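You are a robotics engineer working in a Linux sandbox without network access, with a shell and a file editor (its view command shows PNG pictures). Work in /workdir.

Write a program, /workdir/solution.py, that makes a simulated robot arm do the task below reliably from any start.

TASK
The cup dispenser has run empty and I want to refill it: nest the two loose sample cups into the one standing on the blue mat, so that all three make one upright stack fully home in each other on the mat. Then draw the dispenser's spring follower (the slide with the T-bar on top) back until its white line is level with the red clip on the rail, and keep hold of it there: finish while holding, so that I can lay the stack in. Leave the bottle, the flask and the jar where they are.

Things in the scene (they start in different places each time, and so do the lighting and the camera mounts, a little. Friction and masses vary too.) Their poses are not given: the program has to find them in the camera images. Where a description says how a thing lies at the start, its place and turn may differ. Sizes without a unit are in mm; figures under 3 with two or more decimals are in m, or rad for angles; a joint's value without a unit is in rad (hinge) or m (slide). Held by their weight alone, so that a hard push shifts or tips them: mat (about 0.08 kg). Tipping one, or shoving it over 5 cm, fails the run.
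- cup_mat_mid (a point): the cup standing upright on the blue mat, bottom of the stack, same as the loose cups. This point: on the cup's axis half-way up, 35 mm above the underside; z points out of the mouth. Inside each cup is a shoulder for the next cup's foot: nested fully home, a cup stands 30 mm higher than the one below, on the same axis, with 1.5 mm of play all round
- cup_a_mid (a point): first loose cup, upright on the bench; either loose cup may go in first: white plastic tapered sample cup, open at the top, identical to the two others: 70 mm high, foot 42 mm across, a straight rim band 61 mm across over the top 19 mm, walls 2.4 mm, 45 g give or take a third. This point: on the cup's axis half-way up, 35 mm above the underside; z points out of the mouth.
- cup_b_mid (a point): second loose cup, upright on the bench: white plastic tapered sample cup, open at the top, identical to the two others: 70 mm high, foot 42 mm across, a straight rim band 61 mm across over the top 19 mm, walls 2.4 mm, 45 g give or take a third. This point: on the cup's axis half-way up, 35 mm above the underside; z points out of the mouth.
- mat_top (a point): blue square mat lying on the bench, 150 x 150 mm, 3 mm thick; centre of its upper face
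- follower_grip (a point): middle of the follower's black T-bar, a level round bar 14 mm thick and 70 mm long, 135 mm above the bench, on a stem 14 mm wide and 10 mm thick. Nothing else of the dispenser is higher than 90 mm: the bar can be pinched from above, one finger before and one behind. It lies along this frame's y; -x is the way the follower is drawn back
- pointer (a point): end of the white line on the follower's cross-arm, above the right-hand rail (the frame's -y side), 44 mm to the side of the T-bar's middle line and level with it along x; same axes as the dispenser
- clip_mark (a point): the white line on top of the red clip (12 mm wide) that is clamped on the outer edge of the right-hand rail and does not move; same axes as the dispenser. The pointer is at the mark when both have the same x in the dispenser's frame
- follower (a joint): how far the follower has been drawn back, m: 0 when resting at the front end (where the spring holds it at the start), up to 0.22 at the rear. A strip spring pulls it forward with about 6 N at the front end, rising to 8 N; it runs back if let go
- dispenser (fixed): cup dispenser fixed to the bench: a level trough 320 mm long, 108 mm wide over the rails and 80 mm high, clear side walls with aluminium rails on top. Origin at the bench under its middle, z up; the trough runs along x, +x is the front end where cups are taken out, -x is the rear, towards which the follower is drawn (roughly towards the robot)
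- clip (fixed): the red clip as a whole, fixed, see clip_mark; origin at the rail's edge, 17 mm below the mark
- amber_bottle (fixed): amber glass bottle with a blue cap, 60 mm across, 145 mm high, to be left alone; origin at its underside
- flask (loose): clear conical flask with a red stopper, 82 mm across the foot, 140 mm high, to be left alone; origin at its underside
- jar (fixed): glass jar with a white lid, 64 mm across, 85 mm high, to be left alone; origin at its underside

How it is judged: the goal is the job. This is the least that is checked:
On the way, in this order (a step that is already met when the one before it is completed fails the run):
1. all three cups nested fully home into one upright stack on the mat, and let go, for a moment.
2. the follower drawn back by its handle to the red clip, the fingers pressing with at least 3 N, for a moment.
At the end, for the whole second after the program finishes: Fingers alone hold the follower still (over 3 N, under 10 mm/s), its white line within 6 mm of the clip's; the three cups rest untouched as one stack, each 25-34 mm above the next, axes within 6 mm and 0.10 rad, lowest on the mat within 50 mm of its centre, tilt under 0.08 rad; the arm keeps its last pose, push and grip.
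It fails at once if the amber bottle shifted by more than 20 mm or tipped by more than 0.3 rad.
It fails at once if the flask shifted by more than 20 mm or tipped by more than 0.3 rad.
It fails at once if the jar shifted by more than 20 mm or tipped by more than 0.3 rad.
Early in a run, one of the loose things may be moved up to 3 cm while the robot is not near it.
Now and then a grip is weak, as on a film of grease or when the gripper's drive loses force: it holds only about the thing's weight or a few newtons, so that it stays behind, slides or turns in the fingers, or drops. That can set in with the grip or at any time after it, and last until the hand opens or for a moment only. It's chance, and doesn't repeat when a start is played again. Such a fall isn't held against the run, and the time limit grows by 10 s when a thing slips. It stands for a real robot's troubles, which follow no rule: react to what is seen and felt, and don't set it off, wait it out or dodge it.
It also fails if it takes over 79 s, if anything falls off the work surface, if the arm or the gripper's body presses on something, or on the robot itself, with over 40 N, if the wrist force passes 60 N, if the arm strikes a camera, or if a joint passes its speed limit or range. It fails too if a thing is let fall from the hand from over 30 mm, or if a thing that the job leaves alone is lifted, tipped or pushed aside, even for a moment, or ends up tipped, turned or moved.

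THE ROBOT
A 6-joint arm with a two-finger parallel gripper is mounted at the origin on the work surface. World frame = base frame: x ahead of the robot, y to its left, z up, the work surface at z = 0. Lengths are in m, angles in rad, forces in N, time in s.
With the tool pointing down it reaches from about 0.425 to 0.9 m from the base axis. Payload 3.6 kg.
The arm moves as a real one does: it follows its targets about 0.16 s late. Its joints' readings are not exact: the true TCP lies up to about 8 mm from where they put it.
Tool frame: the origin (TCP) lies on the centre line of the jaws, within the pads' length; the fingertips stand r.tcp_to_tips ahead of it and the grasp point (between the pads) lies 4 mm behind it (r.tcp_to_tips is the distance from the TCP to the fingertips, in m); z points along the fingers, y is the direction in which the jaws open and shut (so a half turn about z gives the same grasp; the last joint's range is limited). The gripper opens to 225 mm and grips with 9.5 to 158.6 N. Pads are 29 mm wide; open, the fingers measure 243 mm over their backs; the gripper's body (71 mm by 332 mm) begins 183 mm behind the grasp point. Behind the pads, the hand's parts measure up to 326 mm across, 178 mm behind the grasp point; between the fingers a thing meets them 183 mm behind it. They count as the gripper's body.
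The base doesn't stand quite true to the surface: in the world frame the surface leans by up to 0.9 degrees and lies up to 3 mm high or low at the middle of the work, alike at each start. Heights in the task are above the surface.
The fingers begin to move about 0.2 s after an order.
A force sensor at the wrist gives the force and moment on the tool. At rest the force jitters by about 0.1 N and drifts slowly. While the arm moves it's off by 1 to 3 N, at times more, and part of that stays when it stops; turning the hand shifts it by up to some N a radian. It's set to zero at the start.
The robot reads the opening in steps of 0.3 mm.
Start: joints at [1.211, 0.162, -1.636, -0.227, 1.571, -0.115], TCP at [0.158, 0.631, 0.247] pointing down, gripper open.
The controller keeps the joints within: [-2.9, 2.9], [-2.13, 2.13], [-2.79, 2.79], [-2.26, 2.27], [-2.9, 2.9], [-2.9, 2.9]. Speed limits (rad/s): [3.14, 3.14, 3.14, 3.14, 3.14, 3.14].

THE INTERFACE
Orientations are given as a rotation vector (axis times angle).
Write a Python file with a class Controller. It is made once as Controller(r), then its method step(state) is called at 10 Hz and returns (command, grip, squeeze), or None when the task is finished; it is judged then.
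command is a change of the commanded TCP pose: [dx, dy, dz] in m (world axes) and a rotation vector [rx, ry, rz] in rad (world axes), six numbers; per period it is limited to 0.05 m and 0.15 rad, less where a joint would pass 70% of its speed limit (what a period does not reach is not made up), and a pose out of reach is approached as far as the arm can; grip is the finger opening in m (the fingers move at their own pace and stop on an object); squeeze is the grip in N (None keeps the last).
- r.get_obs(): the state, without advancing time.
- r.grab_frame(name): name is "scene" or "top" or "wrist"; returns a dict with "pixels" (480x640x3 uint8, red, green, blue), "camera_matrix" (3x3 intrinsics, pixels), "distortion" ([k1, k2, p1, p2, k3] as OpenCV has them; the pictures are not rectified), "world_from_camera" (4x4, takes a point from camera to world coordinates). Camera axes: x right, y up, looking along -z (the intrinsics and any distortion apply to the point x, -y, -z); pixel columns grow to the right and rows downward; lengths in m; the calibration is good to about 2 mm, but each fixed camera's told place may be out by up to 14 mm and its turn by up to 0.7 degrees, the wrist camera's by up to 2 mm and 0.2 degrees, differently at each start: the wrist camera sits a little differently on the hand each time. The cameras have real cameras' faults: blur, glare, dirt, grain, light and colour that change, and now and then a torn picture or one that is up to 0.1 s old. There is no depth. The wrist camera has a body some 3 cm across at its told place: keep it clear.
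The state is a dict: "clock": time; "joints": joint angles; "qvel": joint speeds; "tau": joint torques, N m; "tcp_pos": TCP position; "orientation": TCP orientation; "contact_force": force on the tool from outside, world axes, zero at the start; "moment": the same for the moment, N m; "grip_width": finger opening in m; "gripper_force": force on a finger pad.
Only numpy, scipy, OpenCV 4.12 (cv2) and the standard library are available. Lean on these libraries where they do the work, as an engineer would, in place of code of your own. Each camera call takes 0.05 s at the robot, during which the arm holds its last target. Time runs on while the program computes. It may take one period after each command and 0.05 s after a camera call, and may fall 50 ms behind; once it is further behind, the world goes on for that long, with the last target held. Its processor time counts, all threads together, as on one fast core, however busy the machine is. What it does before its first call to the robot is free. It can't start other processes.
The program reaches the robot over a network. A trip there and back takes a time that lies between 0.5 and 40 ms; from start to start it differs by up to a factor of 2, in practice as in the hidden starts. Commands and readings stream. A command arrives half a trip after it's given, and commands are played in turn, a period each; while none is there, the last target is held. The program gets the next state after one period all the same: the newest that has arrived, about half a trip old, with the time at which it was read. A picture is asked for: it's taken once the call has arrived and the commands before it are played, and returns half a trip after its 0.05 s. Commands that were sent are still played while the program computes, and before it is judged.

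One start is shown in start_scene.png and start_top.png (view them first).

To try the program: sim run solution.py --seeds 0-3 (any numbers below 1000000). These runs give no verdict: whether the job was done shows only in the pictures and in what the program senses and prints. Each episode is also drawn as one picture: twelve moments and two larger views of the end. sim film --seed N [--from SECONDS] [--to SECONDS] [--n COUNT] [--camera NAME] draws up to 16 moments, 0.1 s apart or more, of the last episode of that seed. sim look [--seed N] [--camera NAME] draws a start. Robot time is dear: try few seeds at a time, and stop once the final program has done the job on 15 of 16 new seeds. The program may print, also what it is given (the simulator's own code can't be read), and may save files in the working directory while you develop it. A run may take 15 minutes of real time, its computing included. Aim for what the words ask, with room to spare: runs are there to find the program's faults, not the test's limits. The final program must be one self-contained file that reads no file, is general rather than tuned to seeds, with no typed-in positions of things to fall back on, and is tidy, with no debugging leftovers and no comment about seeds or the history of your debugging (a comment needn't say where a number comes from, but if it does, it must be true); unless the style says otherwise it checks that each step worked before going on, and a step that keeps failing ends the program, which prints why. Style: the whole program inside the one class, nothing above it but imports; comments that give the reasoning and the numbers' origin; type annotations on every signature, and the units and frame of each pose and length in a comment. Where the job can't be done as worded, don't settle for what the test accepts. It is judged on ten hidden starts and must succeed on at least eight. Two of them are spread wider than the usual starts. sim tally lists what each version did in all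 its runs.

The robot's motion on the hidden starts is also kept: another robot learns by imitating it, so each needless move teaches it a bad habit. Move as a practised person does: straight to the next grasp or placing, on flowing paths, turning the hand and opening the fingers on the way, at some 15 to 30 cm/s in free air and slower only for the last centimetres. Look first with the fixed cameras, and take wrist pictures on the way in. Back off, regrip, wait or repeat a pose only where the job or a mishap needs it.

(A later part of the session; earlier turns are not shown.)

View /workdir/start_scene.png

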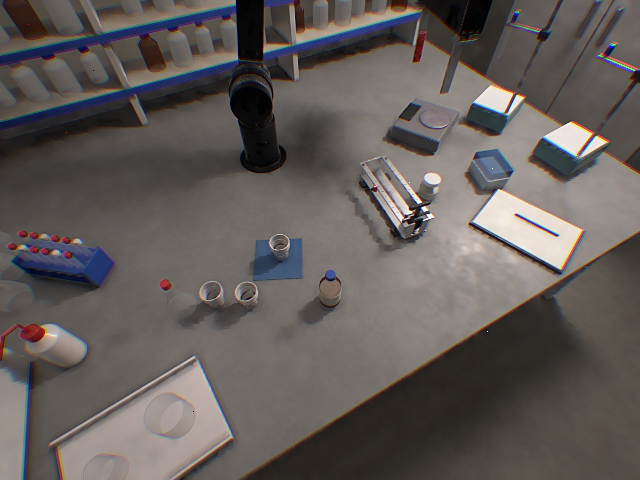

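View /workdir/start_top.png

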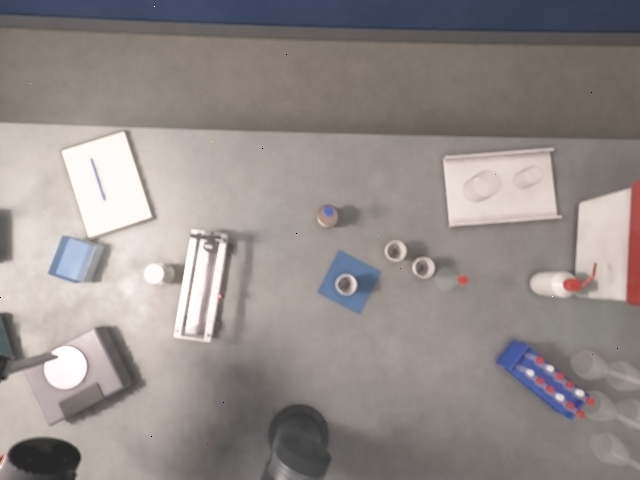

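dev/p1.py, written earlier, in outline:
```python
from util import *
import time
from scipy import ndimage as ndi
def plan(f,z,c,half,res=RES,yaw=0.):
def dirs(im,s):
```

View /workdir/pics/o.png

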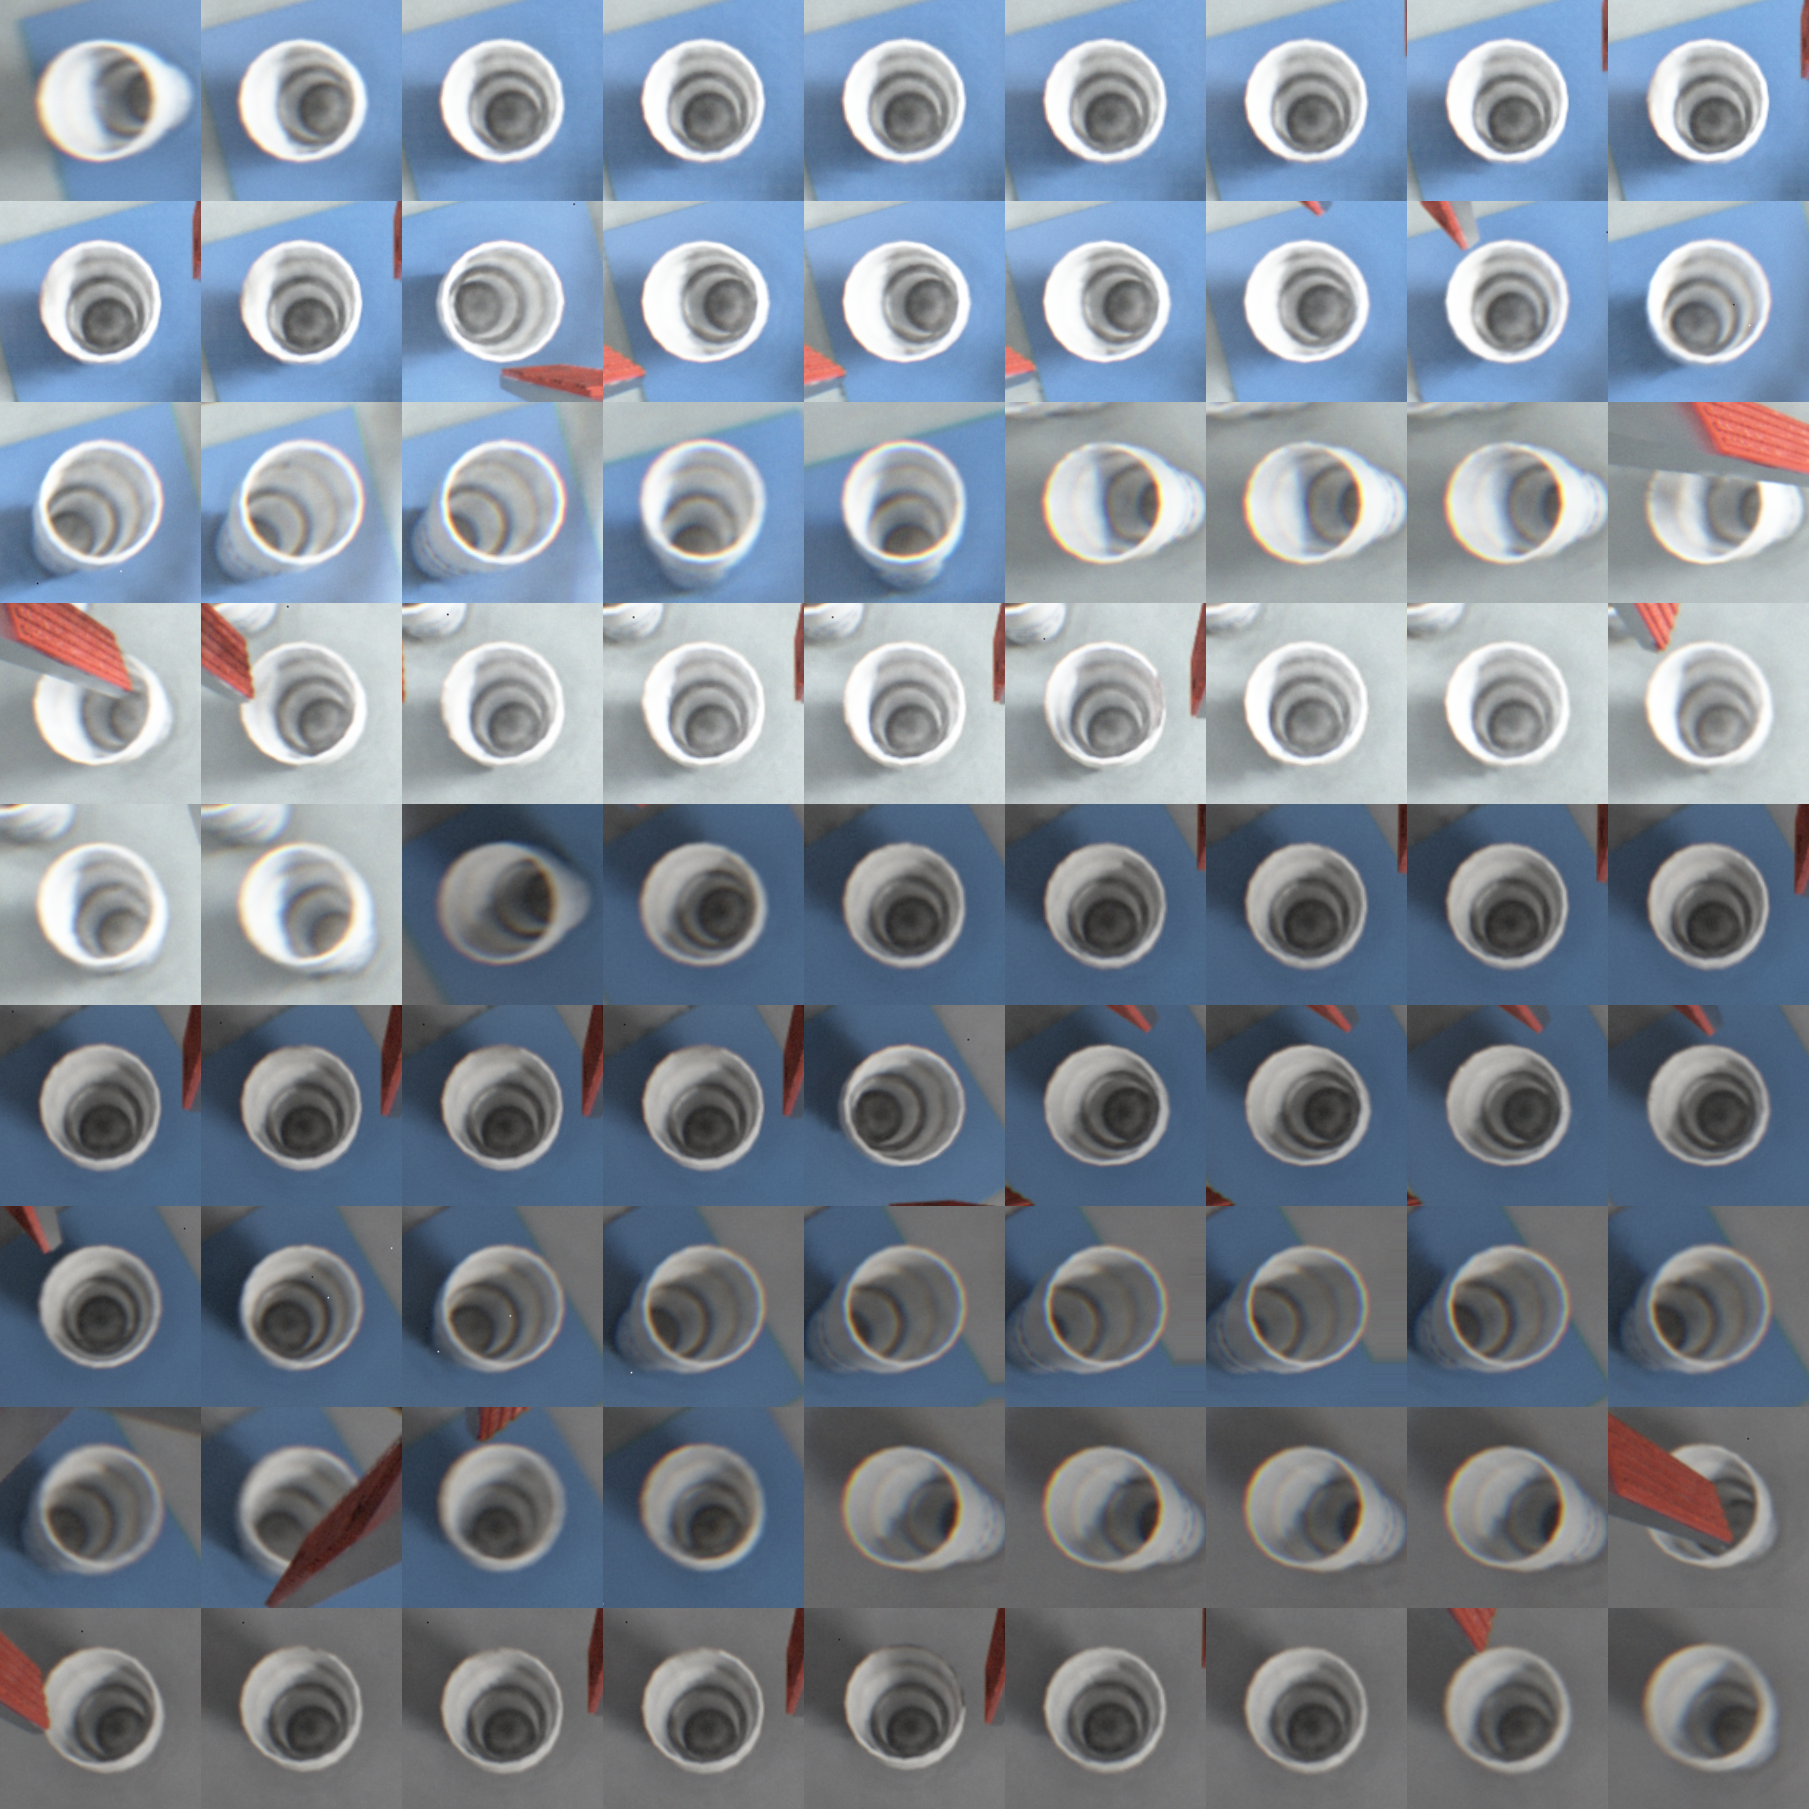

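```bash
cd /workdir; cat > dev/p5.py <<'E'
from p1 import *
l=[]
for sd,b,y in((0,(0.657,0.133),-.29),(5,(0.612,0.235),-.12)):
    log,fr=pickle.load(open(f'data/fly{sd}.pkl','rb'))
    c=np.array(b)-.07*np.array([np.cos(y),np.sin(y)])
    fs=[f for f in fr if f['tag']=='tobar_mv'][-3:-1]+[f for f in fr if f['tag'] in('bar22','bar165','clip')]
    for f in fs:
        im=plan(f,.09,c,(.12,.09),.0005,y).astype(np.uint8)[...,::-1].copy()
        for k in range(0,481,20): cv2.line(im,(0,k),(6,k),(0,255,0))
        for k in range(0,361,20): cv2.line(im,(k,0),(k,6),(0,255,0))
        l.append(im)
cv2.imwrite('pics/o.png',tile(l,5))
E
python3 dev/p5.py
```

View /workdir/pics/o.png

View /workdir/pics/film_13_0.png

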